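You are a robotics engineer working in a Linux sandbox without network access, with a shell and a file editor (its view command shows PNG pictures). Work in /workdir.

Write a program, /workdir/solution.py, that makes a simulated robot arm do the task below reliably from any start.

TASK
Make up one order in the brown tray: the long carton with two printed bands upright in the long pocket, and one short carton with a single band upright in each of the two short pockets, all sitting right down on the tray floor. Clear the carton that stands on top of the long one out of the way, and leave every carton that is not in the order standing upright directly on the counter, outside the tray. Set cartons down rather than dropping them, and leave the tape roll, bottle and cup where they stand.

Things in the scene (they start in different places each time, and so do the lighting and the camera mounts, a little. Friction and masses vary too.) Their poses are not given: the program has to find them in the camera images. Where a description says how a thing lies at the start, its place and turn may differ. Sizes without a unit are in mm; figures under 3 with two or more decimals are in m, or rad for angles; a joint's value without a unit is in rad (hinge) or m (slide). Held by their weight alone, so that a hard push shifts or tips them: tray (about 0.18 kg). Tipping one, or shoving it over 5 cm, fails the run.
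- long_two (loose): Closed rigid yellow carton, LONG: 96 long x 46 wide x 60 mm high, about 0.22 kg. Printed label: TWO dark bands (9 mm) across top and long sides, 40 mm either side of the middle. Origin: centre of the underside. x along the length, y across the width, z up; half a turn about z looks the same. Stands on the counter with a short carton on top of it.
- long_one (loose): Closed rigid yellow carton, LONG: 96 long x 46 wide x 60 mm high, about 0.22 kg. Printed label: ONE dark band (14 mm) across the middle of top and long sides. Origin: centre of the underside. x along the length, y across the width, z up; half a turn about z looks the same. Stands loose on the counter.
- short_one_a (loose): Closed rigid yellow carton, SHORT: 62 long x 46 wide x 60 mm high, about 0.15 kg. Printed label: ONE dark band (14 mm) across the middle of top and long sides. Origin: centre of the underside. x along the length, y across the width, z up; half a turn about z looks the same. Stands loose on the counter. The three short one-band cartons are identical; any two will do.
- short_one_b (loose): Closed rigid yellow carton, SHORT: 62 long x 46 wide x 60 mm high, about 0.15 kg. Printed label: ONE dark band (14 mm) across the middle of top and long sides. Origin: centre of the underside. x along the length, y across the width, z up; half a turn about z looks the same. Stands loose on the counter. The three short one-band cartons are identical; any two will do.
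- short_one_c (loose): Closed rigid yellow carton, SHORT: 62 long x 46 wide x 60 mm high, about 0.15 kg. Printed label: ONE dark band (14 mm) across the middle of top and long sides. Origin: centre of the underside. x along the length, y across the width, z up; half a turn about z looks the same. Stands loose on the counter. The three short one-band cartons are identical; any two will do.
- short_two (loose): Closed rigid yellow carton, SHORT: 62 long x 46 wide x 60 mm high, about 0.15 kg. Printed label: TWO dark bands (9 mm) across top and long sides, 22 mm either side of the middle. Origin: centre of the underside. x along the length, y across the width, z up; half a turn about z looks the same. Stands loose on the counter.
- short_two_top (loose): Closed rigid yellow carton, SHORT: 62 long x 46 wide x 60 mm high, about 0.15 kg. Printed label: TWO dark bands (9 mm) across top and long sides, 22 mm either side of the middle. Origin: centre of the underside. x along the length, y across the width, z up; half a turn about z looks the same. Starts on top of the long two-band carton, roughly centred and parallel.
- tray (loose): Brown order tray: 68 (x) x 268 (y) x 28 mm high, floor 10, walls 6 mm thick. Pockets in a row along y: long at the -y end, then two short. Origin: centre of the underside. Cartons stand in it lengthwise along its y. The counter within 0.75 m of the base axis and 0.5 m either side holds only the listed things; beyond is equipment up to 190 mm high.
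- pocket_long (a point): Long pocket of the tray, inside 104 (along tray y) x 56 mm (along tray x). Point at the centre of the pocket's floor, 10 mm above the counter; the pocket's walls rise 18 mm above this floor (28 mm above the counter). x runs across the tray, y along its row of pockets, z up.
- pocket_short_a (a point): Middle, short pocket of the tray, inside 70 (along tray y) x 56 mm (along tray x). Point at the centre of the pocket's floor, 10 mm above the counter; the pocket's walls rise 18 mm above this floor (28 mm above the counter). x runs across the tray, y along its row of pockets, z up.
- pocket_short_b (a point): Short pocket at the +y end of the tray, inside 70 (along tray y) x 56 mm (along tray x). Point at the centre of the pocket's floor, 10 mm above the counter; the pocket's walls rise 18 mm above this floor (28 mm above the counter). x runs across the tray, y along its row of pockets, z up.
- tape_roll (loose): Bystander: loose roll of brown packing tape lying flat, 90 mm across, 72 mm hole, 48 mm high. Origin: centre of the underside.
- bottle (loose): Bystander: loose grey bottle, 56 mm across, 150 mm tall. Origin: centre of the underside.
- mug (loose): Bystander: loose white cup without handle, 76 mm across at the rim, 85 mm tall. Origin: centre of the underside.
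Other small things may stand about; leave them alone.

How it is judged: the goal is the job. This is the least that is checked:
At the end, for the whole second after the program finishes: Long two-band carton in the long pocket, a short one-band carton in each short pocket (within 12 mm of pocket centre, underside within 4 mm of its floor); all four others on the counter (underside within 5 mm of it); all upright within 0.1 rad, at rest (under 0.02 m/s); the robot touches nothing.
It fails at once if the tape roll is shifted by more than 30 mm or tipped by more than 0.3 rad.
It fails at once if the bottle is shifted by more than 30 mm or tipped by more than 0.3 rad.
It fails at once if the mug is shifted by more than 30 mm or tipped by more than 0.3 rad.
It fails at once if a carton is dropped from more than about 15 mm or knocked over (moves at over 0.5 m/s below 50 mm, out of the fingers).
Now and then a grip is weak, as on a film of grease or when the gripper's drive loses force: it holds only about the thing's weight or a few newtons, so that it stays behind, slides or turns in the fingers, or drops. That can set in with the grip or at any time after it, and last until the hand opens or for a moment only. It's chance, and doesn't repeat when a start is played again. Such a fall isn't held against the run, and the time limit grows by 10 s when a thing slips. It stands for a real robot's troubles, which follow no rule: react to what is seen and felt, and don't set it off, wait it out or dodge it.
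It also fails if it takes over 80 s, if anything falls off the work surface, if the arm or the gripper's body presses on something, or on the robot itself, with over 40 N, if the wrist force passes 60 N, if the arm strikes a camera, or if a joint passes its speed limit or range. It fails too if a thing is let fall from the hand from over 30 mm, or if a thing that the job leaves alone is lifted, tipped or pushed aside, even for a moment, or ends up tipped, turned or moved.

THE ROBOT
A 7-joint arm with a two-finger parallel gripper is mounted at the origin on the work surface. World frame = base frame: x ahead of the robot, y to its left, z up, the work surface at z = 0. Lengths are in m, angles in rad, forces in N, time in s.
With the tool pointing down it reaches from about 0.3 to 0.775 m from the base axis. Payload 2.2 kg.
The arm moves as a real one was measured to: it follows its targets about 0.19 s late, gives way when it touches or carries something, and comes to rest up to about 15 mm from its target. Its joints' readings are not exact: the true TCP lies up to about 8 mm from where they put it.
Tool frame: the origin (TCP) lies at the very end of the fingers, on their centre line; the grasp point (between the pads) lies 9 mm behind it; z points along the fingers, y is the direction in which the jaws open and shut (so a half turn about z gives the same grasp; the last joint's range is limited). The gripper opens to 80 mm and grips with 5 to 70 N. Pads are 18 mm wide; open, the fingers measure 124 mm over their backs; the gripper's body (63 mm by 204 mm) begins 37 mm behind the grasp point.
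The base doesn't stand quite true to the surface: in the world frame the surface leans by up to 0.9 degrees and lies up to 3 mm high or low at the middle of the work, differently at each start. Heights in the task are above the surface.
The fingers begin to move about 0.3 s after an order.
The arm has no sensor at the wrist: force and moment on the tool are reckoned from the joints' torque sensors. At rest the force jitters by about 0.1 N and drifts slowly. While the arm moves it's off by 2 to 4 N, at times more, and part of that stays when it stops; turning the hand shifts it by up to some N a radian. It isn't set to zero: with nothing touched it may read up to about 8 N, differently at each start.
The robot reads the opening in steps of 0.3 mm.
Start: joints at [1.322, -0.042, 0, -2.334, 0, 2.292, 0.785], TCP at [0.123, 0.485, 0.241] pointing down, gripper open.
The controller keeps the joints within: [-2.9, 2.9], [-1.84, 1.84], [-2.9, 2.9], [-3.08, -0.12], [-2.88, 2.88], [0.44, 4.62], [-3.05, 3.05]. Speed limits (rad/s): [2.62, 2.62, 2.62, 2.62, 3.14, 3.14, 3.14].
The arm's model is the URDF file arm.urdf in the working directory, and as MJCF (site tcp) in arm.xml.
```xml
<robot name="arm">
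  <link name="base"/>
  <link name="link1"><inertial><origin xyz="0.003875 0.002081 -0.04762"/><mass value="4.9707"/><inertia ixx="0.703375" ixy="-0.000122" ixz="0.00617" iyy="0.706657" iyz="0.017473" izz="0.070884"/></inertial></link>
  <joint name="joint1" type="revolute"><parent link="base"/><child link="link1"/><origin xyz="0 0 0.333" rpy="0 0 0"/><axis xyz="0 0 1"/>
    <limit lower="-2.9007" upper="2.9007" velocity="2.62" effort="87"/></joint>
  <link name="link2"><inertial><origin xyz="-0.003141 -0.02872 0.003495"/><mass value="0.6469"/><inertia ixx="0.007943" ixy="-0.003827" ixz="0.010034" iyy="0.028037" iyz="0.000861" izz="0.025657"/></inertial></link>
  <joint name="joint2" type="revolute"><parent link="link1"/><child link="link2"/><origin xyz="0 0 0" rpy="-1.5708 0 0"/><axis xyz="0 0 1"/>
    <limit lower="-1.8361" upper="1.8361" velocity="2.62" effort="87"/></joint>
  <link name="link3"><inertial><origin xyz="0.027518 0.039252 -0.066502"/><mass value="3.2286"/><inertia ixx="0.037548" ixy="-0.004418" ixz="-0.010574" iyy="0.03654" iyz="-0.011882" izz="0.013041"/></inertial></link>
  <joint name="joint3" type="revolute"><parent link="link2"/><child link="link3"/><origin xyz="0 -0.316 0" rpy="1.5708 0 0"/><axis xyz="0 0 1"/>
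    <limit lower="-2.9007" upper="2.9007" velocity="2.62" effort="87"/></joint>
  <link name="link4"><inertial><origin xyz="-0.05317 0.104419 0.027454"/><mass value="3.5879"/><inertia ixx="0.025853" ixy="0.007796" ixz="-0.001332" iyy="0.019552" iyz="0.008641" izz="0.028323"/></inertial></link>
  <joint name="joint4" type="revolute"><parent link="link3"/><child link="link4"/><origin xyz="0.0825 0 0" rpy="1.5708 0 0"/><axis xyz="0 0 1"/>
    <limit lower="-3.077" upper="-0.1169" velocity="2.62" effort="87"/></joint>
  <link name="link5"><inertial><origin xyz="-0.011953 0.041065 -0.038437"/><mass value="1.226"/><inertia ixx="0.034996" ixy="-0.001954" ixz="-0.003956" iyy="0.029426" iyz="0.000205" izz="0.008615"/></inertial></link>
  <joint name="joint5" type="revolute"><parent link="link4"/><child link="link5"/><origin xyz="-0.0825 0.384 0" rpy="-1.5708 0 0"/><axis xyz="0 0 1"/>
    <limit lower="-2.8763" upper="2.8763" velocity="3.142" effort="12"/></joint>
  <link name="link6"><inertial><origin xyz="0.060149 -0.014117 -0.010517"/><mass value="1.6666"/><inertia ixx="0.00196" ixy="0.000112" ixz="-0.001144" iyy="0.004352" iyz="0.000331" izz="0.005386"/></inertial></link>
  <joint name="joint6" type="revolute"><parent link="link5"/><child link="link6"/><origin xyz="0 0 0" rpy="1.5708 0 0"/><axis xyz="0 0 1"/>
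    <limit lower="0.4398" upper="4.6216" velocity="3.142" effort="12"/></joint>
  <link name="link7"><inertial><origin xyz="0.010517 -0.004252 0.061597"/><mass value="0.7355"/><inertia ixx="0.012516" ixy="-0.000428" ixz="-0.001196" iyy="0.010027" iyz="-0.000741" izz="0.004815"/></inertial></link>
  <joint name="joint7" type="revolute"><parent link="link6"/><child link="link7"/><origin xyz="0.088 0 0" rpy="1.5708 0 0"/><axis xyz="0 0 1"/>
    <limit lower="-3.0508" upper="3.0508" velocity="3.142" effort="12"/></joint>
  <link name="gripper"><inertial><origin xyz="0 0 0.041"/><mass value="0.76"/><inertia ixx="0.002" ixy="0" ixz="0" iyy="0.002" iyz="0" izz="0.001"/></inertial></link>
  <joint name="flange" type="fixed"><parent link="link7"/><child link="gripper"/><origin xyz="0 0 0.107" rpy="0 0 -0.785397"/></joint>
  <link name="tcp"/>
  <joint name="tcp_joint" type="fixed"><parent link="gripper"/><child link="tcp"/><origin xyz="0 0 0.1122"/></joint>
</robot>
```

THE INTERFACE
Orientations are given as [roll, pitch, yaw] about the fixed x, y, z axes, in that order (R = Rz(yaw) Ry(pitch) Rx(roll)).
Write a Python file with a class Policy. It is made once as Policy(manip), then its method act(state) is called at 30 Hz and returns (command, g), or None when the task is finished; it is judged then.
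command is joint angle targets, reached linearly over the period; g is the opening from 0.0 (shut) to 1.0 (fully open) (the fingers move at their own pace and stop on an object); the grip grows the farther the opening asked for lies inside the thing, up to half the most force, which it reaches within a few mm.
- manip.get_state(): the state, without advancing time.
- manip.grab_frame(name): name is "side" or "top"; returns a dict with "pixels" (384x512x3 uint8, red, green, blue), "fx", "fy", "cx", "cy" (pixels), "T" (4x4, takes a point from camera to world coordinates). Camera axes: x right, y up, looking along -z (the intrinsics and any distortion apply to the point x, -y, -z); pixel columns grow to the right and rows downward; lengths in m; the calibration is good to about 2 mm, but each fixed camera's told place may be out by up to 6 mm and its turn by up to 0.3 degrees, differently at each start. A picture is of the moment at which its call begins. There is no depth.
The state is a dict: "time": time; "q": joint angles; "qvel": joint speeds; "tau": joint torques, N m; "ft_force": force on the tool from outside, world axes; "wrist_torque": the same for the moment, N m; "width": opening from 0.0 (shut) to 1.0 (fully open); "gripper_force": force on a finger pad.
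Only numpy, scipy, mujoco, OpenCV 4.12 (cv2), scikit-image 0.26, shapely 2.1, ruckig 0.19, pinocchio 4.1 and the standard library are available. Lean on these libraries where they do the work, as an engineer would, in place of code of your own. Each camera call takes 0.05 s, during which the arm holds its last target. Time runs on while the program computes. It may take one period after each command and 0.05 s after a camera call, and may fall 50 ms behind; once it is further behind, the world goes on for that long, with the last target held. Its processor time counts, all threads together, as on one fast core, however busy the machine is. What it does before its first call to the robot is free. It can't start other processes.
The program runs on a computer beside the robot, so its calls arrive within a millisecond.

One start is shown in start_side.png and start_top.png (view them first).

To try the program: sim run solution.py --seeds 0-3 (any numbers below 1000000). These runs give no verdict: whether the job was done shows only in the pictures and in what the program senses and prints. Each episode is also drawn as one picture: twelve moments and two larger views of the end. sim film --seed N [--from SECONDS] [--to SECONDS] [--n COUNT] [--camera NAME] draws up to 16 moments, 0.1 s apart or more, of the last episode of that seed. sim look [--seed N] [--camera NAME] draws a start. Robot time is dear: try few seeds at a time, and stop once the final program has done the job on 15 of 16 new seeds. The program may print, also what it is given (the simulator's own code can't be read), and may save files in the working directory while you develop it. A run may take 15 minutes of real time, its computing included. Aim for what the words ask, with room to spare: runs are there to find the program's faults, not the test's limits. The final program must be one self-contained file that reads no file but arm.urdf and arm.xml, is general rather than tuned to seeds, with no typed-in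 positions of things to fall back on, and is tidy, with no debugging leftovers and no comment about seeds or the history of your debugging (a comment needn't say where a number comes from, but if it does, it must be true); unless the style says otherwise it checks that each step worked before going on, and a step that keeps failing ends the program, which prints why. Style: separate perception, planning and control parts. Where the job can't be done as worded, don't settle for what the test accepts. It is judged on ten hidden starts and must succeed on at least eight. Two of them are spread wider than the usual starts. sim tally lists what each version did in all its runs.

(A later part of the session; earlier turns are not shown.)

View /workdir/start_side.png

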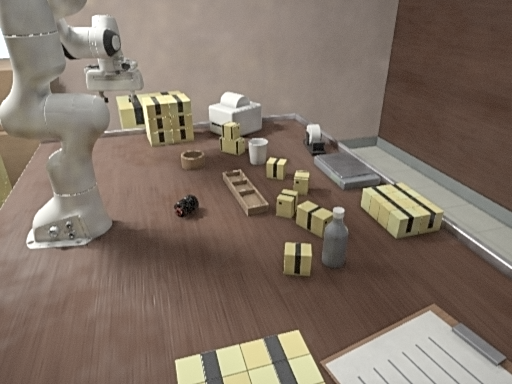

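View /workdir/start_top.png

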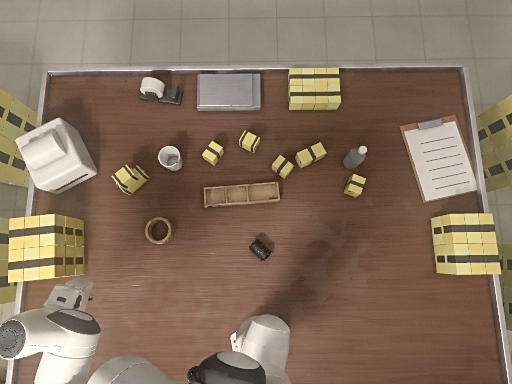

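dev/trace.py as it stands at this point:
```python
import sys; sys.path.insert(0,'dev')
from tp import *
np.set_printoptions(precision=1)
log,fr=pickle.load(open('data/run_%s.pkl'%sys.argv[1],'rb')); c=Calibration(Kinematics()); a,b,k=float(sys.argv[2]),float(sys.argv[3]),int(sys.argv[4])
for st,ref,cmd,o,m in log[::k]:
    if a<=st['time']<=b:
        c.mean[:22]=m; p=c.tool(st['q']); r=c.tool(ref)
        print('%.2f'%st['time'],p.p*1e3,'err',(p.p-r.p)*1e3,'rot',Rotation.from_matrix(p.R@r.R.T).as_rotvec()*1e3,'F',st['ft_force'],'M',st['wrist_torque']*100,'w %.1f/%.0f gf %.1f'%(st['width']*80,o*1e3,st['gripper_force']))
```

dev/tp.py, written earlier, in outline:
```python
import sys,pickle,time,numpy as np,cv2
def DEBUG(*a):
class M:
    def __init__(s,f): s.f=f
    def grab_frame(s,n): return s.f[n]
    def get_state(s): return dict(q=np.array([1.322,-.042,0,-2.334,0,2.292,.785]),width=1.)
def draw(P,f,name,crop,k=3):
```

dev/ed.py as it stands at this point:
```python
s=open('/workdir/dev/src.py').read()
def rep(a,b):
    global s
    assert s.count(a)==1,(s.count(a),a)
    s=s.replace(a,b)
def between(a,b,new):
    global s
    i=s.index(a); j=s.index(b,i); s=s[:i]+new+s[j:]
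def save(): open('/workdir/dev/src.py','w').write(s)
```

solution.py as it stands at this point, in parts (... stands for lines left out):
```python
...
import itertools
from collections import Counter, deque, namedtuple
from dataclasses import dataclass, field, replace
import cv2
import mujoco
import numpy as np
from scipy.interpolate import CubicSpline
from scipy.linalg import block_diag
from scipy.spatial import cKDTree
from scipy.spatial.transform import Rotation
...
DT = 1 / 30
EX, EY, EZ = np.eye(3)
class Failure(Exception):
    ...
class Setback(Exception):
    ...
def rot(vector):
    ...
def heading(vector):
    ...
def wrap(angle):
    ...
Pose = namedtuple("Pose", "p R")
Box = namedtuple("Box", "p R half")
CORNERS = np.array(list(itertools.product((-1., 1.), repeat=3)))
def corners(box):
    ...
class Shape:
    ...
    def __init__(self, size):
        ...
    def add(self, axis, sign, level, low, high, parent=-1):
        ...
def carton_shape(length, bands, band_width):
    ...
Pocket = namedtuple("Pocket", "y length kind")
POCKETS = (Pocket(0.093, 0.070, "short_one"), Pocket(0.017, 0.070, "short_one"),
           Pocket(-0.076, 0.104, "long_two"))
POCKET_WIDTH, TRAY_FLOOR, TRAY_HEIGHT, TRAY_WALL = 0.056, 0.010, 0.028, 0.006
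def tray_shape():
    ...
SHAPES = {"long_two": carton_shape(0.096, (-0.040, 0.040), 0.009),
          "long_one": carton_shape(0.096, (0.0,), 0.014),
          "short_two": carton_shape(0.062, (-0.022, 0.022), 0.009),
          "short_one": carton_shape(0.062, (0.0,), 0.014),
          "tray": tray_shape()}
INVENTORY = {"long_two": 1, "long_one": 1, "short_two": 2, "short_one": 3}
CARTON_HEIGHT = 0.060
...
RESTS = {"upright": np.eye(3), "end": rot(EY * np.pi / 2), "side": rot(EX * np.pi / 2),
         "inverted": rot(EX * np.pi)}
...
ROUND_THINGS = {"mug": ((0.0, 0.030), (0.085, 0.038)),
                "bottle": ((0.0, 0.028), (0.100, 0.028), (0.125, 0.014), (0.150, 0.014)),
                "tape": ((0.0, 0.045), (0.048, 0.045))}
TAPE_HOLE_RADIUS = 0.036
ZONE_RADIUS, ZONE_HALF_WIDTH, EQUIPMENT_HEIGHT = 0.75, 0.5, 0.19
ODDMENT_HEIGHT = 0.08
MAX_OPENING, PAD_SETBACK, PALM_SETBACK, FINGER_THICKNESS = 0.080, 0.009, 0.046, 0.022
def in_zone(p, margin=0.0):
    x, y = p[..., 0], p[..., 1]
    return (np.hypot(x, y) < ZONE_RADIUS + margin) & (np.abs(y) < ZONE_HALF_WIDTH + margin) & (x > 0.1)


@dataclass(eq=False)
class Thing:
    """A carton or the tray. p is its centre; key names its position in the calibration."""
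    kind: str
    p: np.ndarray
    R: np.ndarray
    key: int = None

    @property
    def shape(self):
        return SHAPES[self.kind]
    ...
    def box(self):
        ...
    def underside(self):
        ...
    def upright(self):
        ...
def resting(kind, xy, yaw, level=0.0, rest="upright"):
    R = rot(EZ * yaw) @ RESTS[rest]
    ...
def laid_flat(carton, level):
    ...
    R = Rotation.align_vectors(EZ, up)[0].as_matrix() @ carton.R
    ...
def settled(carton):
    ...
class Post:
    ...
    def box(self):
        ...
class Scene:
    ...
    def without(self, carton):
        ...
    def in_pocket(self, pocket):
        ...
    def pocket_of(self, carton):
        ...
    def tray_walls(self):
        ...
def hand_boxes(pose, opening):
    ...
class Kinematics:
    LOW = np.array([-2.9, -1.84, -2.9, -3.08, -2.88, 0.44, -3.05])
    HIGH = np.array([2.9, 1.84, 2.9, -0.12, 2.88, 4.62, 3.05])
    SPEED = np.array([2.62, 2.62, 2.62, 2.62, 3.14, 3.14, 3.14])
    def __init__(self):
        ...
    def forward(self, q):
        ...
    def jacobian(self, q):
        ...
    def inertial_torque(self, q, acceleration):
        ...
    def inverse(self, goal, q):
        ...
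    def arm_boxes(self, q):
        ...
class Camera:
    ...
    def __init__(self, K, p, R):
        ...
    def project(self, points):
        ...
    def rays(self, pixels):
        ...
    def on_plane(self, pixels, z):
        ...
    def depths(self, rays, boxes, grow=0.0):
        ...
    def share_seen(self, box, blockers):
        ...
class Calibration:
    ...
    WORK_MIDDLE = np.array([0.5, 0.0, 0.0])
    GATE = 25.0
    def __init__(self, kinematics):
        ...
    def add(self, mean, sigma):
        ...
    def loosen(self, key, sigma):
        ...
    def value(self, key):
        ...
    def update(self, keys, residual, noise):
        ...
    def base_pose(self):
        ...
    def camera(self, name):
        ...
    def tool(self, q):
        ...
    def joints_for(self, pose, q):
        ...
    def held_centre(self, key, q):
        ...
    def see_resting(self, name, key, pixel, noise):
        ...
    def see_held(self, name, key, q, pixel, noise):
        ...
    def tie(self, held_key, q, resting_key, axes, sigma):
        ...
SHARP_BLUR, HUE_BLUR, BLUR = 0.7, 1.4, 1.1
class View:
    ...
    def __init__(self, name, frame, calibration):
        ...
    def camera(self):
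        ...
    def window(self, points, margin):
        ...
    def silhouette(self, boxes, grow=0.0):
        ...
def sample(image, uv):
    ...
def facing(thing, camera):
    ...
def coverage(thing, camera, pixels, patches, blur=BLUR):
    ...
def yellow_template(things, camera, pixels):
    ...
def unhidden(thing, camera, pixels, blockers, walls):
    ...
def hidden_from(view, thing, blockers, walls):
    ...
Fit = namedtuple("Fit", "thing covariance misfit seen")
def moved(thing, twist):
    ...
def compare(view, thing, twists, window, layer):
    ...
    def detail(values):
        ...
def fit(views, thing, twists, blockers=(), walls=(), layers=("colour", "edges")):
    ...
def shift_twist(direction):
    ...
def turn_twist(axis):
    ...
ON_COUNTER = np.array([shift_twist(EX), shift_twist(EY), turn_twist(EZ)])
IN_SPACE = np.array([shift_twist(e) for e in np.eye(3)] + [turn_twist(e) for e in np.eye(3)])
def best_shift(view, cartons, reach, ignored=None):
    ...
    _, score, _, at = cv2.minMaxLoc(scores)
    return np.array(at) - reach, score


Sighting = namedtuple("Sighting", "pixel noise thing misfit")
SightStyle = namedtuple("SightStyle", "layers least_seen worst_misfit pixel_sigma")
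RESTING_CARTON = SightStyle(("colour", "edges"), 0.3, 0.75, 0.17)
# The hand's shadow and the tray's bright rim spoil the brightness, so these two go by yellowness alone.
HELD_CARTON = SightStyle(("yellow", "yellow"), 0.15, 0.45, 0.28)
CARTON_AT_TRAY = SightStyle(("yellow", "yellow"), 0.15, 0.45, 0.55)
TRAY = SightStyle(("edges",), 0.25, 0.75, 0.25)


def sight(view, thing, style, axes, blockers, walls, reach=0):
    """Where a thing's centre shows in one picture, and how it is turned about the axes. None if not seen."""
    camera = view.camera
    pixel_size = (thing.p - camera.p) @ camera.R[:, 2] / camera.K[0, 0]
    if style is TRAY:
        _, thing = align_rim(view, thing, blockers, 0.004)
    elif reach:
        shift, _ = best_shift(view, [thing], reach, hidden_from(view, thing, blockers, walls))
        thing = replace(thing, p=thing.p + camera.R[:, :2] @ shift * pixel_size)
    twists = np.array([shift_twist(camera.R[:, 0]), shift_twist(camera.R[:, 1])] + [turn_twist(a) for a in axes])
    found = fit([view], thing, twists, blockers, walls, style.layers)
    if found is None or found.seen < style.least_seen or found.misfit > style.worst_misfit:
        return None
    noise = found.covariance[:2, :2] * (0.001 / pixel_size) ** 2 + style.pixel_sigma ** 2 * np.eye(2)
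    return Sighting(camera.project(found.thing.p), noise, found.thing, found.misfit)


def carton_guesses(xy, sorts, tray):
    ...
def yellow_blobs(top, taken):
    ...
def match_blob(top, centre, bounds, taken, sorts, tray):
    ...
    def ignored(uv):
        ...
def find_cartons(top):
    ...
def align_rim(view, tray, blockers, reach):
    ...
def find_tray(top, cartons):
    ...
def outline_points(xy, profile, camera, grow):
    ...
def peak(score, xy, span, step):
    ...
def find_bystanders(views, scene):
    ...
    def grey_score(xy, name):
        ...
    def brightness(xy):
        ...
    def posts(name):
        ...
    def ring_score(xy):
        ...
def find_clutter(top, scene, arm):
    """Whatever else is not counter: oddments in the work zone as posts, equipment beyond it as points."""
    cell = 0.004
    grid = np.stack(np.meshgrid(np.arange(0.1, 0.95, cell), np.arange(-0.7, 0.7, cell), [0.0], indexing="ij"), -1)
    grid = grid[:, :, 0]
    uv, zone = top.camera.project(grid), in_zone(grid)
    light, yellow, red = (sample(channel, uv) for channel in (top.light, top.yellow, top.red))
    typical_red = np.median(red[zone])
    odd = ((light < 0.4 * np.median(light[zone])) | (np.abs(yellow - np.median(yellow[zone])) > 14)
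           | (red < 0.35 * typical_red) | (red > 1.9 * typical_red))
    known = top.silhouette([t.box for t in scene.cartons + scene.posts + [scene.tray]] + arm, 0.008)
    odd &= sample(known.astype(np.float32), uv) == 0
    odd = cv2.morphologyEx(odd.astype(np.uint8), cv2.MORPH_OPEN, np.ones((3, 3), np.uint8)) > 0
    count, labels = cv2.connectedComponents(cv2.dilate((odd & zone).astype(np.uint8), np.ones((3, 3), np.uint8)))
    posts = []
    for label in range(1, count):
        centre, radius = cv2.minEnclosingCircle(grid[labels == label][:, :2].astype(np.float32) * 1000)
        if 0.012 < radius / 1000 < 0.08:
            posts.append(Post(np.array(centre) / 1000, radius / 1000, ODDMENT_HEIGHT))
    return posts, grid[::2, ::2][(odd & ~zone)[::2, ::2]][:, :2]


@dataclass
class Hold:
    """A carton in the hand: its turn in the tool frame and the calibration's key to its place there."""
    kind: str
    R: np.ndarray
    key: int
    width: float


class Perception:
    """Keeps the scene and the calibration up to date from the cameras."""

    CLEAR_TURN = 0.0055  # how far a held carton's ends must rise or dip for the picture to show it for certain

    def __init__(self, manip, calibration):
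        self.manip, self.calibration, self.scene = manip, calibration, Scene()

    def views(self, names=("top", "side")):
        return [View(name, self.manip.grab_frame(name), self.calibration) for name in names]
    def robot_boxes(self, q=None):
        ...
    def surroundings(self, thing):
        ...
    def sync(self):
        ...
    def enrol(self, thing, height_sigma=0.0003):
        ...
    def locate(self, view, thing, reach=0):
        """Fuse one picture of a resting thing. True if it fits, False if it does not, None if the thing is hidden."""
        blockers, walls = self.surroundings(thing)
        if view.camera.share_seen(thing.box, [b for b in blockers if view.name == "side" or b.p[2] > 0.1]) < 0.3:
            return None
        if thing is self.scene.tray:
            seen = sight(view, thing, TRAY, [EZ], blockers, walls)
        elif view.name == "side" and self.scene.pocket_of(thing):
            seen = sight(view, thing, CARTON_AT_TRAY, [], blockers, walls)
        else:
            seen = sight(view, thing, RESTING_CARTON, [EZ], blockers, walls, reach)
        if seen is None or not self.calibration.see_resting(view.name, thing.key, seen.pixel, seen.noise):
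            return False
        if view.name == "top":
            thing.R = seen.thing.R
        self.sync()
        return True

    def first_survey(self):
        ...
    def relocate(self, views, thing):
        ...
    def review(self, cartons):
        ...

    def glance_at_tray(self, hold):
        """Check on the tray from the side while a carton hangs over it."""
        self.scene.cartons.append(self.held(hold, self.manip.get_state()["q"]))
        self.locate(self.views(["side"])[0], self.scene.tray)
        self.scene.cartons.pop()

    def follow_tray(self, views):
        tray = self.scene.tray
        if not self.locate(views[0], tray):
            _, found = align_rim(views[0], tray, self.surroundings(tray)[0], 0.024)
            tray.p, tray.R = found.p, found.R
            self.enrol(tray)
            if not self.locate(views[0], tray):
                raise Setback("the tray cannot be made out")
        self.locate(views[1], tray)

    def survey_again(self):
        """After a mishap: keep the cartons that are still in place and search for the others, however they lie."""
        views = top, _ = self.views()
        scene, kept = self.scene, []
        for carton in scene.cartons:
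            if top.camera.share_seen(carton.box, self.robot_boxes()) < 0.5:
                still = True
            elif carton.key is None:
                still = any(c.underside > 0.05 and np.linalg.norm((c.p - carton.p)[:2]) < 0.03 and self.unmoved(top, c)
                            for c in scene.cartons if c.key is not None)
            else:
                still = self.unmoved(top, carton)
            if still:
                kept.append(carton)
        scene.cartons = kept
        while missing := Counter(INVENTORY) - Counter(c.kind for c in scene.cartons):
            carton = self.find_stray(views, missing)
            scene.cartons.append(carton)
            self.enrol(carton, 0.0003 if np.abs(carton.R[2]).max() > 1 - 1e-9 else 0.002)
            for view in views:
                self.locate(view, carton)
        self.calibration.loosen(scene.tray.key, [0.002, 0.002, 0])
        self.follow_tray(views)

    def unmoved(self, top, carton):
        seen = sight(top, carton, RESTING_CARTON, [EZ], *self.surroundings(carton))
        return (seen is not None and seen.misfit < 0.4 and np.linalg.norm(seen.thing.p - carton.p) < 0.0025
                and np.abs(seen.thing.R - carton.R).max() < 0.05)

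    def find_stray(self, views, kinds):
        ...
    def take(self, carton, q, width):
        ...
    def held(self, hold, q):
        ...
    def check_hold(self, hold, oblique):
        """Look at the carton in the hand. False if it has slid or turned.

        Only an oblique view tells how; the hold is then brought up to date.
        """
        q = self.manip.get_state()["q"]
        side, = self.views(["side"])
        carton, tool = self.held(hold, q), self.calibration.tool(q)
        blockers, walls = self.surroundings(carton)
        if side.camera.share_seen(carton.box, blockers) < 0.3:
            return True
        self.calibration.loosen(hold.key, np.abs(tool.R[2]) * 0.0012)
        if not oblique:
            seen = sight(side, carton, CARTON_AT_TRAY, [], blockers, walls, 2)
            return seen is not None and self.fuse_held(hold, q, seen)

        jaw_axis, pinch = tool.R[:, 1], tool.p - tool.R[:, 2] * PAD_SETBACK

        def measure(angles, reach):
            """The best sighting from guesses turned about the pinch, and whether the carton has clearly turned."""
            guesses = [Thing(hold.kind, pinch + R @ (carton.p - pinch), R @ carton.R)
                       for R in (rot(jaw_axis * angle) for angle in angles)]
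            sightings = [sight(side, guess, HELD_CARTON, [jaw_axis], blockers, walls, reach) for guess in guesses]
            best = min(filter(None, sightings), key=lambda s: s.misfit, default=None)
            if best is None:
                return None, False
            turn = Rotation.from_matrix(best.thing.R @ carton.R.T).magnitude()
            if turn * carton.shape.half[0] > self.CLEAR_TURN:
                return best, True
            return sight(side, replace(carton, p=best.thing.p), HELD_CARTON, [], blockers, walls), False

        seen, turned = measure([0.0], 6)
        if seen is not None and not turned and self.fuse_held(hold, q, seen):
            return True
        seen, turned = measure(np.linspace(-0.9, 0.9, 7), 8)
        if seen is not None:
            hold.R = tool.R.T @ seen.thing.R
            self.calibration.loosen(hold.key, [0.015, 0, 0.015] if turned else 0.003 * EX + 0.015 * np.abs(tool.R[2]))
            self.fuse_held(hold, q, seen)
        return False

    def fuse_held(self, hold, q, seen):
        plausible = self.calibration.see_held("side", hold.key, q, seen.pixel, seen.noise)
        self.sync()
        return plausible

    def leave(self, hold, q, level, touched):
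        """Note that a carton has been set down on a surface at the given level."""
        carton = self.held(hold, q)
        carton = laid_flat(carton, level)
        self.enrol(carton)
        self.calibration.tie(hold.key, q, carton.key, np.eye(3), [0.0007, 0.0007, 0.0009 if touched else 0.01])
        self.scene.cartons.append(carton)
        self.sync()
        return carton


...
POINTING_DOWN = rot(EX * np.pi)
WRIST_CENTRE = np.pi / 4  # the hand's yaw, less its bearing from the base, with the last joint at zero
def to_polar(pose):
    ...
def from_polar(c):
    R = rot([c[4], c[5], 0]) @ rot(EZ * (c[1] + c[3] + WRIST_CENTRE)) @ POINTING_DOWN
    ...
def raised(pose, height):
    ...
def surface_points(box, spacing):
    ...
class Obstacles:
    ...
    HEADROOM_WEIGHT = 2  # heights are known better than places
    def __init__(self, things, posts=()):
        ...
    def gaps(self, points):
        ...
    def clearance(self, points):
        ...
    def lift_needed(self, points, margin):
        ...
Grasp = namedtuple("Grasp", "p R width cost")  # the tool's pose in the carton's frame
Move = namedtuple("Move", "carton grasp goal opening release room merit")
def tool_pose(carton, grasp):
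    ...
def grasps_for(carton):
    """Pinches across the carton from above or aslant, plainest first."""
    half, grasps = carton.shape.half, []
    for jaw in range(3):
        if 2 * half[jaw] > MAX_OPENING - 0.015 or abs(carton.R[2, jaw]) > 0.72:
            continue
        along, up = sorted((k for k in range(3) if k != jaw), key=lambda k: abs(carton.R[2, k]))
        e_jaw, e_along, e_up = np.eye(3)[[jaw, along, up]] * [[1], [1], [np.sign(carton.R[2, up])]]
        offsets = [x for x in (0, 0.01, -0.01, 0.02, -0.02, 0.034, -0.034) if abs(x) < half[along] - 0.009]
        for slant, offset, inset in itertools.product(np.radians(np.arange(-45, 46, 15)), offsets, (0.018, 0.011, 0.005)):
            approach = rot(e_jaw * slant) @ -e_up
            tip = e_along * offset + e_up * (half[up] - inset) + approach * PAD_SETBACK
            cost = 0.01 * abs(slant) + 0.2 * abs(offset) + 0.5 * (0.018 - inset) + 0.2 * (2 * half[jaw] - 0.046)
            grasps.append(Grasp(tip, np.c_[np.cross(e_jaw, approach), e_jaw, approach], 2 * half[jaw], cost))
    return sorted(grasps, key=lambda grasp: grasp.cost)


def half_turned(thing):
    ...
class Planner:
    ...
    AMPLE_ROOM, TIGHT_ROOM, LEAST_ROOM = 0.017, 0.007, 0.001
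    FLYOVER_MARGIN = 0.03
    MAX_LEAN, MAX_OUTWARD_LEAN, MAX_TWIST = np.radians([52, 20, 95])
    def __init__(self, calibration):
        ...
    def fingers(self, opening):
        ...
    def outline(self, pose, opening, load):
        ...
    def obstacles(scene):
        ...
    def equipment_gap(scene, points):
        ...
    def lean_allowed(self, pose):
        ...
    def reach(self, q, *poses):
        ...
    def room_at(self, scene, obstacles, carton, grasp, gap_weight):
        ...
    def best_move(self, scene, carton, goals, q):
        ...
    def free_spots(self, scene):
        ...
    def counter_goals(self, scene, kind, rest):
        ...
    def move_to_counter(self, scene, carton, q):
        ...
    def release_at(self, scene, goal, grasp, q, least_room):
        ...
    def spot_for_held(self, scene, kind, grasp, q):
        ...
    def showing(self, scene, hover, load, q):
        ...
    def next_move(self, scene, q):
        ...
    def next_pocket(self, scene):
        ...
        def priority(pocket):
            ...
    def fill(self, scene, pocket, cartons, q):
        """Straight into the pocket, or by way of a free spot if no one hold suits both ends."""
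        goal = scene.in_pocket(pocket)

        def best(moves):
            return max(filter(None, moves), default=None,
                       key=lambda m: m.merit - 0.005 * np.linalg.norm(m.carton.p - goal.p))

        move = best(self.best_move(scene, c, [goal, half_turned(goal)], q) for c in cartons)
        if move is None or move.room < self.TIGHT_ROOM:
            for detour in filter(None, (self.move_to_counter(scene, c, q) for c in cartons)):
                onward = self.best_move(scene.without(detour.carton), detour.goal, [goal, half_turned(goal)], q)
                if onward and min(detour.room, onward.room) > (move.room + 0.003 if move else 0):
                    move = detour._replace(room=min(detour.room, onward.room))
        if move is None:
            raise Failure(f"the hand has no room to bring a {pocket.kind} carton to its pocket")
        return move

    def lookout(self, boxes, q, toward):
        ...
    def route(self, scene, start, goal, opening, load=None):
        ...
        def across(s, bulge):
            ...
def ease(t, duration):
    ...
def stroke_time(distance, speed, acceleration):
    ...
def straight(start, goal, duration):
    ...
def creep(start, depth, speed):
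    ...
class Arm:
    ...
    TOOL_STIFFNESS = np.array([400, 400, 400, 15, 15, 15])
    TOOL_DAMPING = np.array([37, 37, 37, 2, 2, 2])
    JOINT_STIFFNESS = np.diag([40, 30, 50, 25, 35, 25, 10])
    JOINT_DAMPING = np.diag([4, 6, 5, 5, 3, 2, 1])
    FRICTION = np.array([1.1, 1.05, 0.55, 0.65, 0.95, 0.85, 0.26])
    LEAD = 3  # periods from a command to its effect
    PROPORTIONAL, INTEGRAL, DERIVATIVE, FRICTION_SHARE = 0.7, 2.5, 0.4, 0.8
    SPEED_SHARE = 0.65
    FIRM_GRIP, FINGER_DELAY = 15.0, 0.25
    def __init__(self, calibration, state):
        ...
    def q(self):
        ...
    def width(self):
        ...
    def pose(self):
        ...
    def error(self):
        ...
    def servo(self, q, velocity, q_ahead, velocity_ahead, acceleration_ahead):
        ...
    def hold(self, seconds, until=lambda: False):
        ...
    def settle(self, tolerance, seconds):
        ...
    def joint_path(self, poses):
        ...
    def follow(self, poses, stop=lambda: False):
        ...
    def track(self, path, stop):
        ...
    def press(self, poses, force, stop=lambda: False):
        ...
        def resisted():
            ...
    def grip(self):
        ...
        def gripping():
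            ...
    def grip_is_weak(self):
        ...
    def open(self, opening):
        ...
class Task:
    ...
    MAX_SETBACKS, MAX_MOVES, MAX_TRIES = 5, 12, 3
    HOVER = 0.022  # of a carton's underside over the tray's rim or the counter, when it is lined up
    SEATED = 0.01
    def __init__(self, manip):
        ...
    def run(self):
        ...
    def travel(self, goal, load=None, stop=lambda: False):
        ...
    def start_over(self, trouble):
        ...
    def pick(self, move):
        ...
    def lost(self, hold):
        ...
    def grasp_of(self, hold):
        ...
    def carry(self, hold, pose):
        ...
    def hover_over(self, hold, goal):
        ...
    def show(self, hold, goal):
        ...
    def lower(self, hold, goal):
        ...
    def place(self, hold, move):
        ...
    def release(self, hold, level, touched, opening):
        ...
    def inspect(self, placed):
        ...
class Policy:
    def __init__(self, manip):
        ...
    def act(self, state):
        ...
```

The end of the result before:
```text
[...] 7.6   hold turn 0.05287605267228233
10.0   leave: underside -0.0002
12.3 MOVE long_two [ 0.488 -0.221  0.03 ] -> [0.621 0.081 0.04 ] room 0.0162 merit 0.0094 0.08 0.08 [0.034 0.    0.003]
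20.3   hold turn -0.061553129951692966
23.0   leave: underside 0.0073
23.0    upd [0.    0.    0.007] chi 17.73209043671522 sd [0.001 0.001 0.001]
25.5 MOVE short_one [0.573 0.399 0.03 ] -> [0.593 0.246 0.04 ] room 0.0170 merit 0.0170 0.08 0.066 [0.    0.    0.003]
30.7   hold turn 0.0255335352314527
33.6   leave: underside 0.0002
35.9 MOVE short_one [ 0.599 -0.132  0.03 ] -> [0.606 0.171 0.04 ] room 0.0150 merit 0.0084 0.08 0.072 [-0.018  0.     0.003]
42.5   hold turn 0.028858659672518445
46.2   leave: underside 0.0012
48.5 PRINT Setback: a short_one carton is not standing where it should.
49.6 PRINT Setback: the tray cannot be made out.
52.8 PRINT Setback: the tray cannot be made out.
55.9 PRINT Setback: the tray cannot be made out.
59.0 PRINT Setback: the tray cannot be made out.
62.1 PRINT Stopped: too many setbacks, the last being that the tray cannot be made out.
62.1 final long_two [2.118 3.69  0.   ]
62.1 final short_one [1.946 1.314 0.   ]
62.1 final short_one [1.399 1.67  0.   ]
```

```bash
cd /workdir; export OMP_NUM_THREADS=1;  awk '$1>=20 && $1<53' data/run_0.2216.txt | cut -c1-130; python dev/trace.py 0.2216 21.8 23.5 2; python - <<'E'
import pickle,cv2,numpy as np
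log,fr=pickle.load(open('data/run_0.2216.pkl','rb'))
ts=[st['time'] for n,st,f in fr if n=='top'][:6]
t=[f['pixels'][135:205,170:290,::-1] for n,st,f in fr if n=='top'][2:6]; s=[f['pixels'][140:220,220:340,::-1] for n,st,f in fr if n=='side' and min(abs(st['time']-np.array(ts)))<.1][2:6]
cv2.imwrite('/tmp/b.png',cv2.resize(np.vstack([np.hstack(t),np.hstack(s)]),None,fx=4,fy=4,interpolation=cv2.INTER_CUBIC))
E
cat > dev/pitch.py <<'E'
import sys,glob; sys.path.insert(0,'dev')
from tp import *
S=[x for f in glob.glob('data/*.sights') for x in pickle.load(open(f,'rb'))]; c=Calibration(Kinematics())
for layers in (('yellow','yellow'),('yellow','colour'),('yellow','edges')):
    out=[];o2=[]
    for t,f,m,th,ax,b,w in S:
        c.mean[:22]=m; v=View('side',f,c); th=Thing(*th); b=[Box(*x) for x in b]; w=[Box(*x) for x in w]; st=HELD_CARTON._replace(layers=layers,worst_misfit=2)
        s=sight(v,th,st,ax,b,w,6); out.append(Rotation.from_matrix(s.thing.R@th.R.T).as_rotvec()@ax[0])
        s=sight(v,th,st,[],b,w,6)
        if th.kind!='short_two': o2.append(s.pixel-v.camera.project(th.p))
    print(layers,np.array(out),np.std(out),np.mean(o2,0),np.std(o2,0))
E
python dev/pitch.py
```

View /tmp/b.png

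```text
20.3   sight side long_two seen 0.26 misfit 0.10
20.3   hold turn -0.061553129951692966
20.3   sight side long_two seen 0.27 misfit 0.12
20.3    upd [ 0.625 -1.577] chi 7.794392378141628 sd [0.326 0.45 ]
21.3   sight side long_two seen 0.32 misfit 0.13
21.3    upd [0.514 0.324] chi 0.8140372751251372 sd [0.578 0.568]
21.3   correct [  0.261  -0.704 -40.284]
23.0   leave: underside 0.0073
23.0    upd [0.    0.    0.007] chi 17.73209043671522 sd [0.001 0.001 0.001]
25.5   sight top long_two seen 0.81 misfit 0.26
25.5    upd [-0.128  0.018] chi 0.054193244833821014 sd [0.171 0.173]
25.5   sight side long_two seen 0.43 misfit 0.17
25.5    upd [ 0.25  -0.712] chi 1.5082158941241024 sd [0.595 0.613]
25.5   sight top tray seen 0.74 misfit 0.56
25.5    upd [ 0.109 -0.139] chi 0.18908496915971246 sd [0.257 0.252]
25.5   sight side tray seen 0.65 misfit 0.60
25.5    upd [-0.596 -0.314] chi 3.9786983682323154 sd [0.267 0.257]
25.5 MOVE short_one [0.573 0.399 0.03 ] -> [0.593 0.246 0.04 ] room 0.0170 merit 0.0170 0.08 0.066 [0.    0.    0.003]
29.5    upd [-0. -0.] chi 1.2782280885391739e-06 sd [0.001 0.001]
30.7   sight side short_one seen 0.51 misfit 0.11
30.7   hold turn 0.0255335352314527
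30.7   sight side short_one seen 0.51 misfit 0.11
30.7    upd [-0.173  0.243] chi 0.4692760921377559 sd [0.291 0.297]
31.5   sight side short_one seen 0.51 misfit 0.10
31.5    upd [ 0.217 -0.238] chi 0.26175427301498505 sd [0.556 0.557]
31.5   correct [ -0.047  -0.146 -39.725]
33.6   leave: underside 0.0002
33.6    upd [0. 0. 0.] chi 0.027304093529147762 sd [0.001 0.001 0.001]
35.9   sight top short_one seen 0.80 misfit 0.24
35.9    upd [-0.019 -0.073] chi 0.049656070000267484 sd [0.173 0.174]
35.9   sight side short_one seen 0.63 misfit 0.17
35.9    upd [0.248 0.459] chi 0.7986591501049656 sd [0.565 0.565]
35.9   sight top tray seen 0.54 misfit 0.63
35.9    upd [-0.075 -0.192] chi 0.26153838272289903 sd [0.272 0.254]
35.9   sight side tray seen 0.54 misfit 0.66
35.9    upd [-0.566 -0.391] chi 4.119213250487546 sd [0.276 0.263]
35.9 MOVE short_one [ 0.599 -0.132  0.03 ] -> [0.606 0.171 0.04 ] room 0.0150 merit 0.0084 0.08 0.072 [-0.018  0.     0.003]
40.6    upd [0. 0.] chi 3.394261976239239e-05 sd [0.001 0.001]
42.5   sight side short_one seen 0.50 misfit 0.20
42.5   hold turn 0.028858659672518445
42.5   sight side short_one seen 0.50 misfit 0.19
42.5    upd [-0.012 -0.405] chi 0.5160937771560771 sd [0.296 0.362]
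44.3   sight side short_one seen 0.22 misfit 0.13
44.3    upd [1.122 1.298] chi 4.816484550278748 sd [0.652 0.648]
44.3   correct [  0.327  -1.064 -41.185]
46.2   leave: underside 0.0012
46.2    upd [0.    0.    0.001] chi 0.6128137963631182 sd [0.001 0.001 0.001]
48.5   sight top short_one seen 0.67 misfit 0.18
48.5    upd [ 0.375 -0.077] chi 0.5878035983895554 sd [0.173 0.173]
48.5   sight side short_one seen 0.13 misfit 0.22
48.5 PRINT Setback: a short_one carton is not standing where it should.
49.6   sight top long_one seen 0.98 misfit 0.18
49.6   sight top short_two seen 0.98 misfit 0.21
49.6   sight top short_one seen 0.98 misfit 0.19
49.6   sight top short_two seen 0.99 misfit 0.18
49.6   sight top long_two seen 0.77 misfit 0.24
49.6   sight top short_one seen 0.75 misfit 0.22
49.6   sight top short_one seen 0.68 misfit 0.19
49.6   sight top tray seen 0.35 misfit 0.80
49.6   sight top tray seen 0.35 misfit 0.80
49.6 PRINT Setback: the tray cannot be made out.
52.8   sight top long_one seen 0.98 misfit 0.19
52.8   sight top short_two seen 0.98 misfit 0.21
52.8   sight top short_one seen 0.97 misfit 0.18
52.8   sight top short_two seen 0.99 misfit 0.18
52.8   sight top long_two seen 0.77 misfit 0.24
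52.8   sight top short_one seen 0.75 misfit 0.22
52.8   sight top short_one seen 0.67 misfit 0.19
52.8   sight top tray seen 0.35 misfit 0.79
52.8   sight top tray seen 0.35 misfit 0.79
52.8 PRINT Setback: the tray cannot be made out.
21.81 [626.1  46.5  76.6] err [-0.7  0.3 -0.8] rot [0.2 2.  1.1] F [-1.4  0.5  1.4] M [-7.2 36.8 -6.8] w 45.5/0 gf 35.0
21.88 [626.6  46.5  77. ] err [-0.2  0.3 -0.4] rot [0.3 1.  1.1] F [-1.5  0.8  1.2] M [-1.3 40.1 -8.9] w 45.5/0 gf 35.0
21.94 [626.9  46.5  77.3] err [ 0.1  0.3 -0. ] rot [0.3 0.3 1.1] F [-0.8  0.6  1.5] M [-4.  30.4 -6.1] w 45.5/0 gf 35.0
22.01 [626.8  46.5  76.8] err [-0.   0.3  0.3] rot [0.3 0.6 1.1] F [-1.2  0.4  1.3] M [-8.1 31.6 -5.1] w 45.5/0 gf 35.0
22.07 [626.8  46.5  75.1] err [-0.1  0.3  0.5] rot [0.3 0.3 1.2] F [-0.9  0.3  1.5] M [-9.2 29.5 -4.9] w 45.5/0 gf 35.0
22.14 [626.5  46.6  72.3] err [-0.3  0.4  0.3] rot [0.3 0.5 1.2] F [-0.6  0.5  0.9] M [-7.4 20.6 -3.4] w 45.5/0 gf 35.0
22.21 [626.3  46.6  69.2] err [-0.5  0.4 -0.2] rot [0.2 1.1 1.3] F [-0.6  0.4  1.2] M [-13.1  26.   -3.3] w 45.5/0 gf 35.0
22.27 [626.4  46.6  66.2] err [-0.4  0.4 -0.5] rot [0.2 1.5 1.3] F [-0.6 -0.3  0.6] M [-21.1  20.8  -1.1] w 45.5/0 gf 35.0
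22.34 [626.7  46.5  63.4] err [-0.2  0.3 -0.6] rot [0.2 1.2 1.2] F [-1.1 -0.5  0.9] M [-28.5  33.1  -0.9] w 45.5/0 gf 35.0
22.41 [626.8  46.5  60.8] err [-0.1  0.3 -0.6] rot [0.2 0.6 1.1] F [-0.8 -0.8  0.8] M [-29.9  24.8   0.8] w 45.5/0 gf 35.0
22.48 [626.6  46.5  58.2] err [-0.2  0.3 -0.5] rot [0.2 0.4 1.2] F [-1.2 -1.4  1.2] M [-41.5  35.2   0.3] w 45.5/0 gf 35.0
22.54 [626.5  46.6  55.8] err [-0.4  0.3 -0.3] rot [0.2 0.7 1.3] F [-1.3 -0.5  0.8] M [-25.3  35.3  -1.9] w 45.5/0 gf 35.0
22.61 [626.6  46.6  53.3] err [-0.3  0.4 -0.1] rot [0.2 1.  1.3] F [-1.6 -0.1  0.9] M [-19.1  39.4  -3.9] w 45.5/0 gf 35.0
22.68 [627.2  46.5  51.5] err [0.4 0.3 0.7] rot [ 0.2 -0.2  1.1] F [-3.6 -1.   6.6] M [21.9 88.7 10.7] w 45.5/0 gf 35.0
22.74 [628.   46.5  51.6] err [1.2 0.3 0.2] rot [ 0.4 -2.3  1. ] F [-3.2 -0.2  5.6] M [29.1 79.5  5.1] w 45.5/80 gf 35.0
22.81 [628.3  46.5  51.7] err [1.4 0.3 0.3] rot [ 0.5 -3.2  1. ] F [-2.8 -0.2  4.7] M [27.9 65.1 -0.7] w 45.5/80 gf 35.0
22.88 [628.5  46.6  52.3] err [1.7 0.3 0.9] rot [ 0.6 -4.1  1. ] F [-2.2  0.1  2.3] M [11.7 50.4 -3.1] w 45.5/80 gf 35.0
22.94 [628.6  46.6  52.5] err [1.8 0.3 1.1] rot [ 0.6 -4.5  1. ] F [-1.5 -0.4  1.3] M [-9.7 37.3 -6. ] w 45.5/80 gf 35.0
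23.01 [628.1  47.4  49.7] err [1.8 0.3 1.1] rot [ 0.6 -4.5  1. ] F [-1.8 -0.4  1.3] M [-8.4 40.9 -4.6] w 45.5/80 gf 35.0
23.07 [628.2  47.4  49.7] err [1.8 0.3 1.1] rot [ 0.6 -4.5  1. ] F [-1.9 -0.2  1.4] M [-10.4  43.5  -4.8] w 49.0/80 gf 0.0
23.14 [628.1  47.4  49.7] err [1.8 0.3 1.1] rot [ 0.6 -4.5  1. ] F [-2.  -0.3  1.3] M [-11.1  45.3  -6.4] w 54.8/80 gf 0.0
23.21 [628.2  47.4  49.7] err [1.8 0.3 1.1] rot [ 0.6 -4.5  1. ] F [-2.  -0.4  1.2] M [-12.5  44.2  -5.4] w 61.0/80 gf 0.0
23.27 [628.2  47.4  49.7] err [1.8 0.3 1.1] rot [ 0.6 -4.5  1. ] F [-2.  -0.1  1.4] M [-11.5  45.8  -5.2] w 67.6/80 gf 0.0
23.34 [628.2  47.4  49.7] err [1.8 0.3 1.1] rot [ 0.6 -4.5  1. ] F [-1.8 -0.2  1.6] M [-11.4  43.   -5.5] w 74.5/80 gf 0.0
23.41 [628.2  47.4  49.7] err [1.8 0.3 1.1] rot [ 0.6 -4.5  1. ] F [-1.7 -0.2  1.4] M [-11.8  41.8  -4.7] w 78.6/80 gf 0.0
23.48 [628.2  47.4  49.9] err [1.9 0.3 0.4] rot [ 0.6 -4.7  1. ] F [-2.3 -0.3  0.1] M [-12.   45.9  -4.8] w 79.7/80 gf 0.0
('yellow', 'yellow') [-0.061 -0.014  0.132 -0.033 -0.046 -0.011 -0.043 -0.012 -0.06   0.07   0.067 -0.062  0.074  0.005 -0.085  0.002  0.053 -0.062  0.026  0.029 -0.012  0.058  0.055  0.014] 0.05425639195767886 [0.075 0.01 ] [0.491 0.608]
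('yellow', 'colour') [-0.037 -0.036  0.371  0.017 -0.03   0.014  0.063  0.013 -0.069  0.131 -0.021 -0.314  0.014  0.031 -0.071 -0.027 -0.005 -0.038  0.076 -0.015  0.016  0.077  0.112  0.032] 0.11120606254706804 [ 0.016 -0.189] [0.791 0.795]
('yellow', 'edges') [-0.027 -0.002  0.114  0.003 -0.016 -0.001  0.078 -0.014 -0.009 -0.041 -0.033  0.009  0.014  0.039  0.011  0.     0.015 -0.06   0.023  0.002  0.011  0.019  0.028 -0.005] 0.035214220424252915 [-0.107 -0.079] [0.335 0.702]
```

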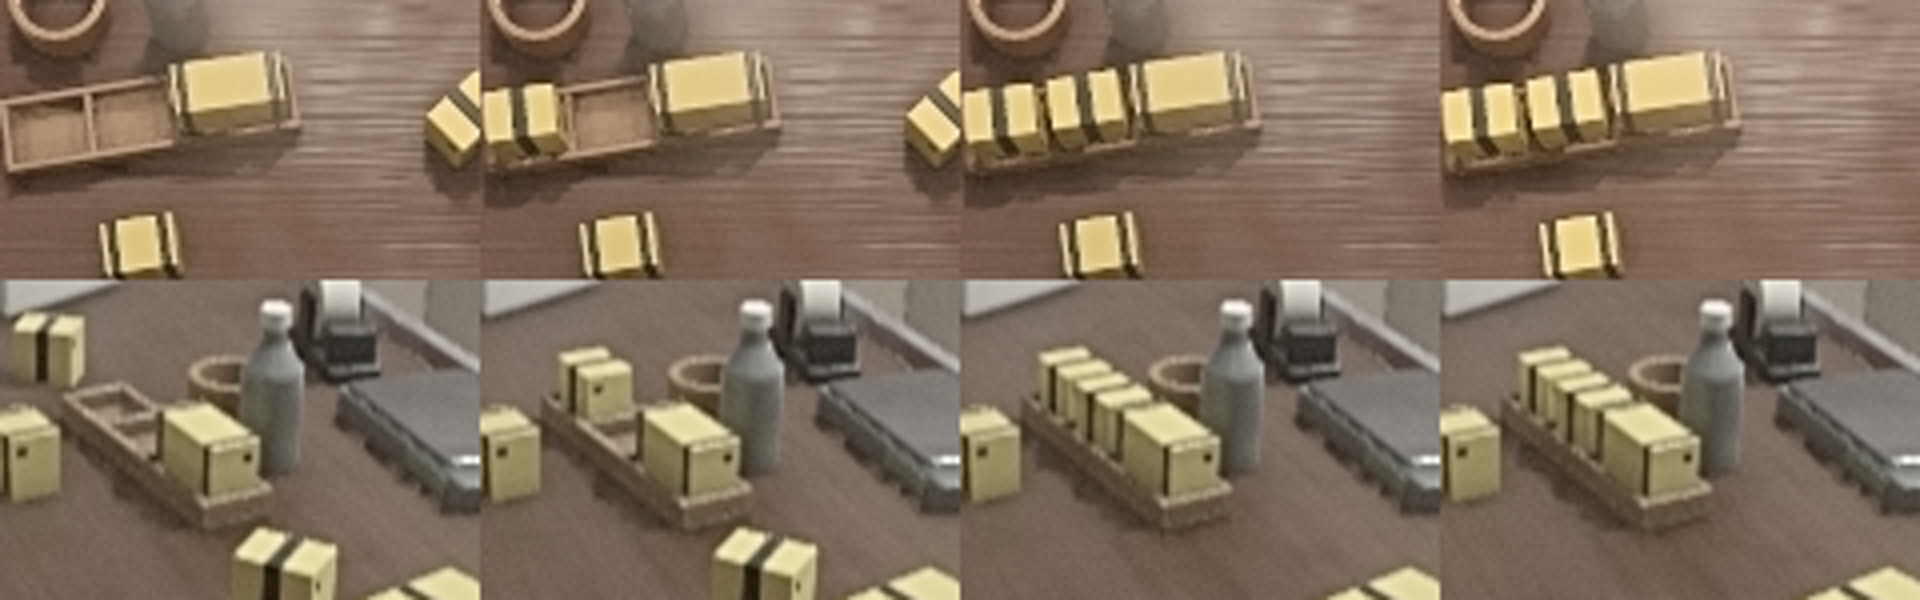

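```bash
cd /workdir; python - <<'E'
import sys; sys.path.insert(0,'dev')
from ed import *
rep('''how it is turned about the axes. None if not seen."""''','''how it is turned about the axes.

    None if too little of it is in view; False if the picture does not look like it.
    """''')
rep('''    if found is None or found.seen < style.least_seen or found.misfit > style.worst_misfit:
        return None
''','''    if found is None or found.seen < style.least_seen:
        return None
    if found.misfit > style.worst_misfit:
        return False
''')
rep('''CARTON_AT_TRAY = SightStyle(("yellow", "yellow"), 0.15, 0.45, 0.55)
''','''CARTON_AT_TRAY = SightStyle(("yellow", "yellow"), 0.2, 0.45, 0.55)
HELD_CARTON_EDGES = SightStyle(("edges",), 0.1, 0.9, 0.28)
''')
rep("so these two go by yellowness alone.","so a carton near them is found by yellowness.")
rep('''        if seen is None or not self.calibration.see_resting(view.name, thing.key, seen.pixel, seen.noise):
            return False
''','''        if not seen:
            return seen
        if not self.calibration.see_resting(view.name, thing.key, seen.pixel, seen.noise):
            return False
''')
between("    def follow_tray(","    def survey_again",'''    def follow_tray(self, views):
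        """Keep up with the tray if it has been nudged. A well-filled one may show too little to tell."""
        top, side = views
        tray = self.scene.tray
        if self.locate(top, tray) is False:
            blockers, _ = self.surroundings(tray)
            contrast, _ = align_rim(top, tray, blockers, 0.002)
            better, shifted = align_rim(top, tray, blockers, 0.024)
            if better > contrast + 2 and sight(top, shifted, TRAY, [EZ], blockers, []):
                tray.p, tray.R = shifted.p, shifted.R
                self.enrol(tray)
                self.locate(top, tray)
            elif sight(top, tray, TRAY, [EZ], blockers, []):
                self.enrol(tray)
                self.locate(top, tray)
        self.locate(side, tray)

''')
rep('''            if better > contrast + 2 and sight(top, shifted, TRAY, [EZ], blockers, []):
                tray.p, tray.R = shifted.p, shifted.R
                self.enrol(tray)
                self.locate(top, tray)
            elif sight(top, tray, TRAY, [EZ], blockers, []):
                self.enrol(tray)
''','''            seen = sight(top, shifted if better > contrast + 2 else tray, TRAY, [EZ], blockers, [])
            if seen:
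                tray.R = seen.thing.R
                tray.p = top.camera.on_plane(seen.pixel, tray.p[2])[0]
                self.enrol(tray)
''')
rep("return (seen is not None and seen.misfit < 0.4 and","return (bool(seen) and seen.misfit < 0.4 and")
rep("return seen is not None and self.fuse_held(hold, q, seen)","return seen is None or bool(seen) and self.fuse_held(hold, q, seen)")
between("        def measure(","    def fuse_held",'''        def measure(angles, reach):
            """The best sighting from guesses turned about the pinch, and whether the carton has clearly turned."""
            guesses = [Thing(hold.kind, pinch + R @ (carton.p - pinch), R @ carton.R)
                       for R in (rot(jaw_axis * angle) for angle in angles)]
            sightings = [sight(side, guess, HELD_CARTON, [jaw_axis], blockers, walls, reach) for guess in guesses]
            best = min(filter(None, sightings), key=lambda s: s.misfit, default=None)
            if best is None:
                return sightings[0], False
            best = sight(side, best.thing, HELD_CARTON_EDGES, [jaw_axis], blockers, walls) or best
            DEBUG('  hold turn', Rotation.from_matrix(best.thing.R @ carton.R.T).as_rotvec() @ jaw_axis)
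            if Rotation.from_matrix(best.thing.R @ carton.R.T).magnitude() > self.CLEAR_TURN[hold.kind]:
                return best, True
            square = sight(side, replace(carton, p=best.thing.p), HELD_CARTON, [], blockers, walls)
            return square and (sight(side, square.thing, HELD_CARTON_EDGES, [], blockers, walls) or square), False

        seen, turned = measure([0.0], 6)
        if seen is None or seen and not turned and self.fuse_held(hold, q, seen):
            return True
        seen, turned = measure(np.linspace(-0.9, 0.9, 7), 8)
        if seen:
            hold.R = tool.R.T @ seen.thing.R
            self.calibration.loosen(hold.key, [0.015, 0, 0.015] if turned else 0.003 * EX + 0.015 * np.abs(tool.R[2]))
            self.fuse_held(hold, q, seen)
        return False

''')
rep('''    CLEAR_TURN = 0.0055  # how far a held carton's ends must rise or dip for the picture to show it for certain
''','''    # How far a carton must turn in the fingers for the side picture to show it for certain.
    CLEAR_TURN = {"long_two": 0.045, "long_one": 0.045, "short_two": 0.15, "short_one": 0.15}
''')
rep("            cost = 0.01 * abs(slant) + 0.2 * abs(offset) + 0.5 * (0.018 - inset) + 0.2 * (2 * half[jaw] - 0.046)","            cost = (0.01 * abs(slant) + 0.15 * abs(offset) + 5 * offset ** 2 + 0.5 * (0.018 - inset)\n                    + 0.2 * (2 * half[jaw] - 0.046))")
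rep("    key: int = None\n\n    @property\n    def shape","    key: int = None\n    handled: bool = False\n\n    @property\n    def shape")
rep("            scene.cartons.append(carton)\n            self.enrol(carton, 0.0003","            carton.handled = True\n            scene.cartons.append(carton)\n            self.enrol(carton, 0.0003")
rep("carton = laid_flat(carton, level)\n","carton = replace(laid_flat(carton, level), handled=True)\n")
rep("key=lambda m: m.merit - 0.005","key=lambda m: m.merit + 0.01 * m.carton.handled - 0.005")
rep("for c in cartons)):\n                onward","for c in cartons if not c.handled)):\n                onward")
save()
E
cat >> dev/pitch.py <<'E'
mis=[]
for t,f,m,th,ax,b,w in S:
    c.mean[:22]=m; v=View('side',f,c); th=Thing(*th); b=[Box(*x) for x in b]; w=[Box(*x) for x in w]
    s=sight(v,th,HELD_CARTON,[],b,w,6); e=sight(v,s.thing,HELD_CARTON_EDGES,[],b,w); print(th.kind,s.pixel-v.camera.project(th.p),e and (e.pixel-v.camera.project(th.p),round(e.misfit,2),np.sqrt(np.diag(e.noise))))
E
export OMP_NUM_THREADS=1; python dev/pitch.py | tail -24;  python dev/plan.py | grep -E "r [0-9]|!!!|l[1-5]|w62|x.3"
```

```text
short_two [-1.476  0.666] (array([-1.691,  0.453]), np.float64(0.32), array([0.283, 0.292]))
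short_one [-0.084 -0.272] (array([-0.298, -0.256]), np.float64(0.55), array([0.288, 0.309]))
short_one [0.641 0.618] (array([-0.176,  0.276]), np.float64(0.73), array([0.307, 0.466]))
long_two [-0.181  0.537] (array([-0.178,  0.227]), np.float64(0.33), array([0.282, 0.286]))
short_two [ 0.351 -1.373] (array([-0.032, -1.13 ]), np.float64(0.54), array([0.285, 0.294]))
short_one [ 0.555 -0.211] (array([ 0.328, -0.402]), np.float64(0.5), array([0.287, 0.298]))
short_one [-0.019 -0.466] (array([ 0.64 , -0.805]), np.float64(0.69), array([0.297, 0.314]))
long_two [-0.284 -0.164] (array([-0.006,  0.37 ]), np.float64(0.5), array([0.286, 0.292]))
short_two [-0.358 -0.392] (array([-0.865, -0.748]), np.float64(0.65), array([0.289, 0.33 ]))
short_one [-0.167 -0.479] (array([-0.153, -0.037]), np.float64(0.54), array([0.295, 0.305]))
short_one [-0.135  1.279] (array([-0.223,  0.162]), np.float64(0.56), array([0.29 , 0.379]))
long_two [ 1.675 -0.551] (array([ 2.523, -1.607]), np.float64(0.82), array([0.318, 0.352]))
short_two [-0.88   0.928] (array([-0.919,  0.548]), np.float64(0.3), array([0.282, 0.286]))
short_one [-0.162 -0.048] (array([-0.184,  0.01 ]), np.float64(0.44), array([0.29, 0.29]))
short_one [-0.114 -0.148] (array([-0.214, -0.118]), np.float64(0.46), array([0.286, 0.294]))
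long_two [ 0.489 -0.121] (array([ 0.314, -0.165]), np.float64(0.36), array([0.282, 0.288]))
short_two [-0.856  0.262] (array([-1.13 ,  0.147]), np.float64(0.37), array([0.283, 0.293]))
long_two [-0.612  1.519] (array([-0.796,  2.049]), np.float64(0.6), array([0.291, 0.355]))
short_one [ 0.172 -0.242] (array([-0.055, -0.004]), np.float64(0.5), array([0.288, 0.296]))
short_one [0.012 0.406] (array([-0.16 , -0.017]), np.float64(0.46), array([0.284, 0.295]))
short_two [-3.075 -1.304] (array([-3.552, -1.18 ]), np.float64(0.48), array([0.283, 0.288]))
short_one [-0.206 -0.774] (array([ 0.051, -0.807]), np.float64(0.6), array([0.301, 0.296]))
short_one [-0.173 -0.477] (array([-0.612, -1.703]), np.float64(0.6), array([0.294, 0.315]))
long_two [-0.048 -0.223] (array([0.244, 0.072]), np.float64(0.53), array([0.283, 0.288]))
 2 | stwo>c r16 o80 w46 l30 x -6 z74| sone>T r17 o80 w46 l 0 x  0 z91| sone>T r17 o80 w46 l 0 x  0 z133| ltwo>T r 5 o80 w46 l30 x-16 z134 T 29.4 cpu 2.5
 4 | stwo>c r17 o80 w46 l 0 x  0 z73| ltwo>c r17 o80 w46 l 0 x  0 z73| ltwo>T r17 o80 w46 l45 x-28 z170| sone>T r17 o80 w46 l 0 x  0 z91| sone>T r17 o80 w46 l 0 x  0 z133 T 33.5 cpu 3.3
 8 | stwo>c r17 o80 w46 l 0 x  0 z73| sone>T r17 o80 w46 l 0 x  0 z91| sone>T r17 o80 w46 l15 x -8 z183| ltwo>T r17 o80 w46 l 0 x  0 z133 T 24.1 cpu 1.3
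23 | stwo>c r17 o80 w46 l 0 x  0 z73| sone>T r11 o80 w62 l 0 x  0 z91| sone>T r17 o80 w46 l 0 x  0 z133| ltwo>T r17 o80 w46 l 0 x  0 z133 T 24.9 cpu 1.2
32 | stwo>c r17 o80 w46 l 0 x  0 z73| sone>T r11 o80 w62 l 0 x  0 z109| sone>T r17 o80 w46 l 0 x  0 z133| ltwo>T r13 o80 w46 l 0 x 10 z146 T 26.5 cpu 2.0
41 | stwo>c r17 o80 w46 l 0 x  0 z73| ltwo>T r17 o80 w46 l30 x-16 z150| sone>T r17 o80 w46 l 0 x  0 z91| sone>T r16 o80 w46 l15 x -8 z144 T 25.4 cpu 1.5
58 | stwo>c r17 o80 w46 l 0 x  0 z73| sone>T r17 o80 w46 l 0 x  0 z91| sone>T r16 o72 w46 l 0 x  0 z133| ltwo>T r 9 o66 w46 l 0 x  0 z133 T 23.8 cpu 0.6
```

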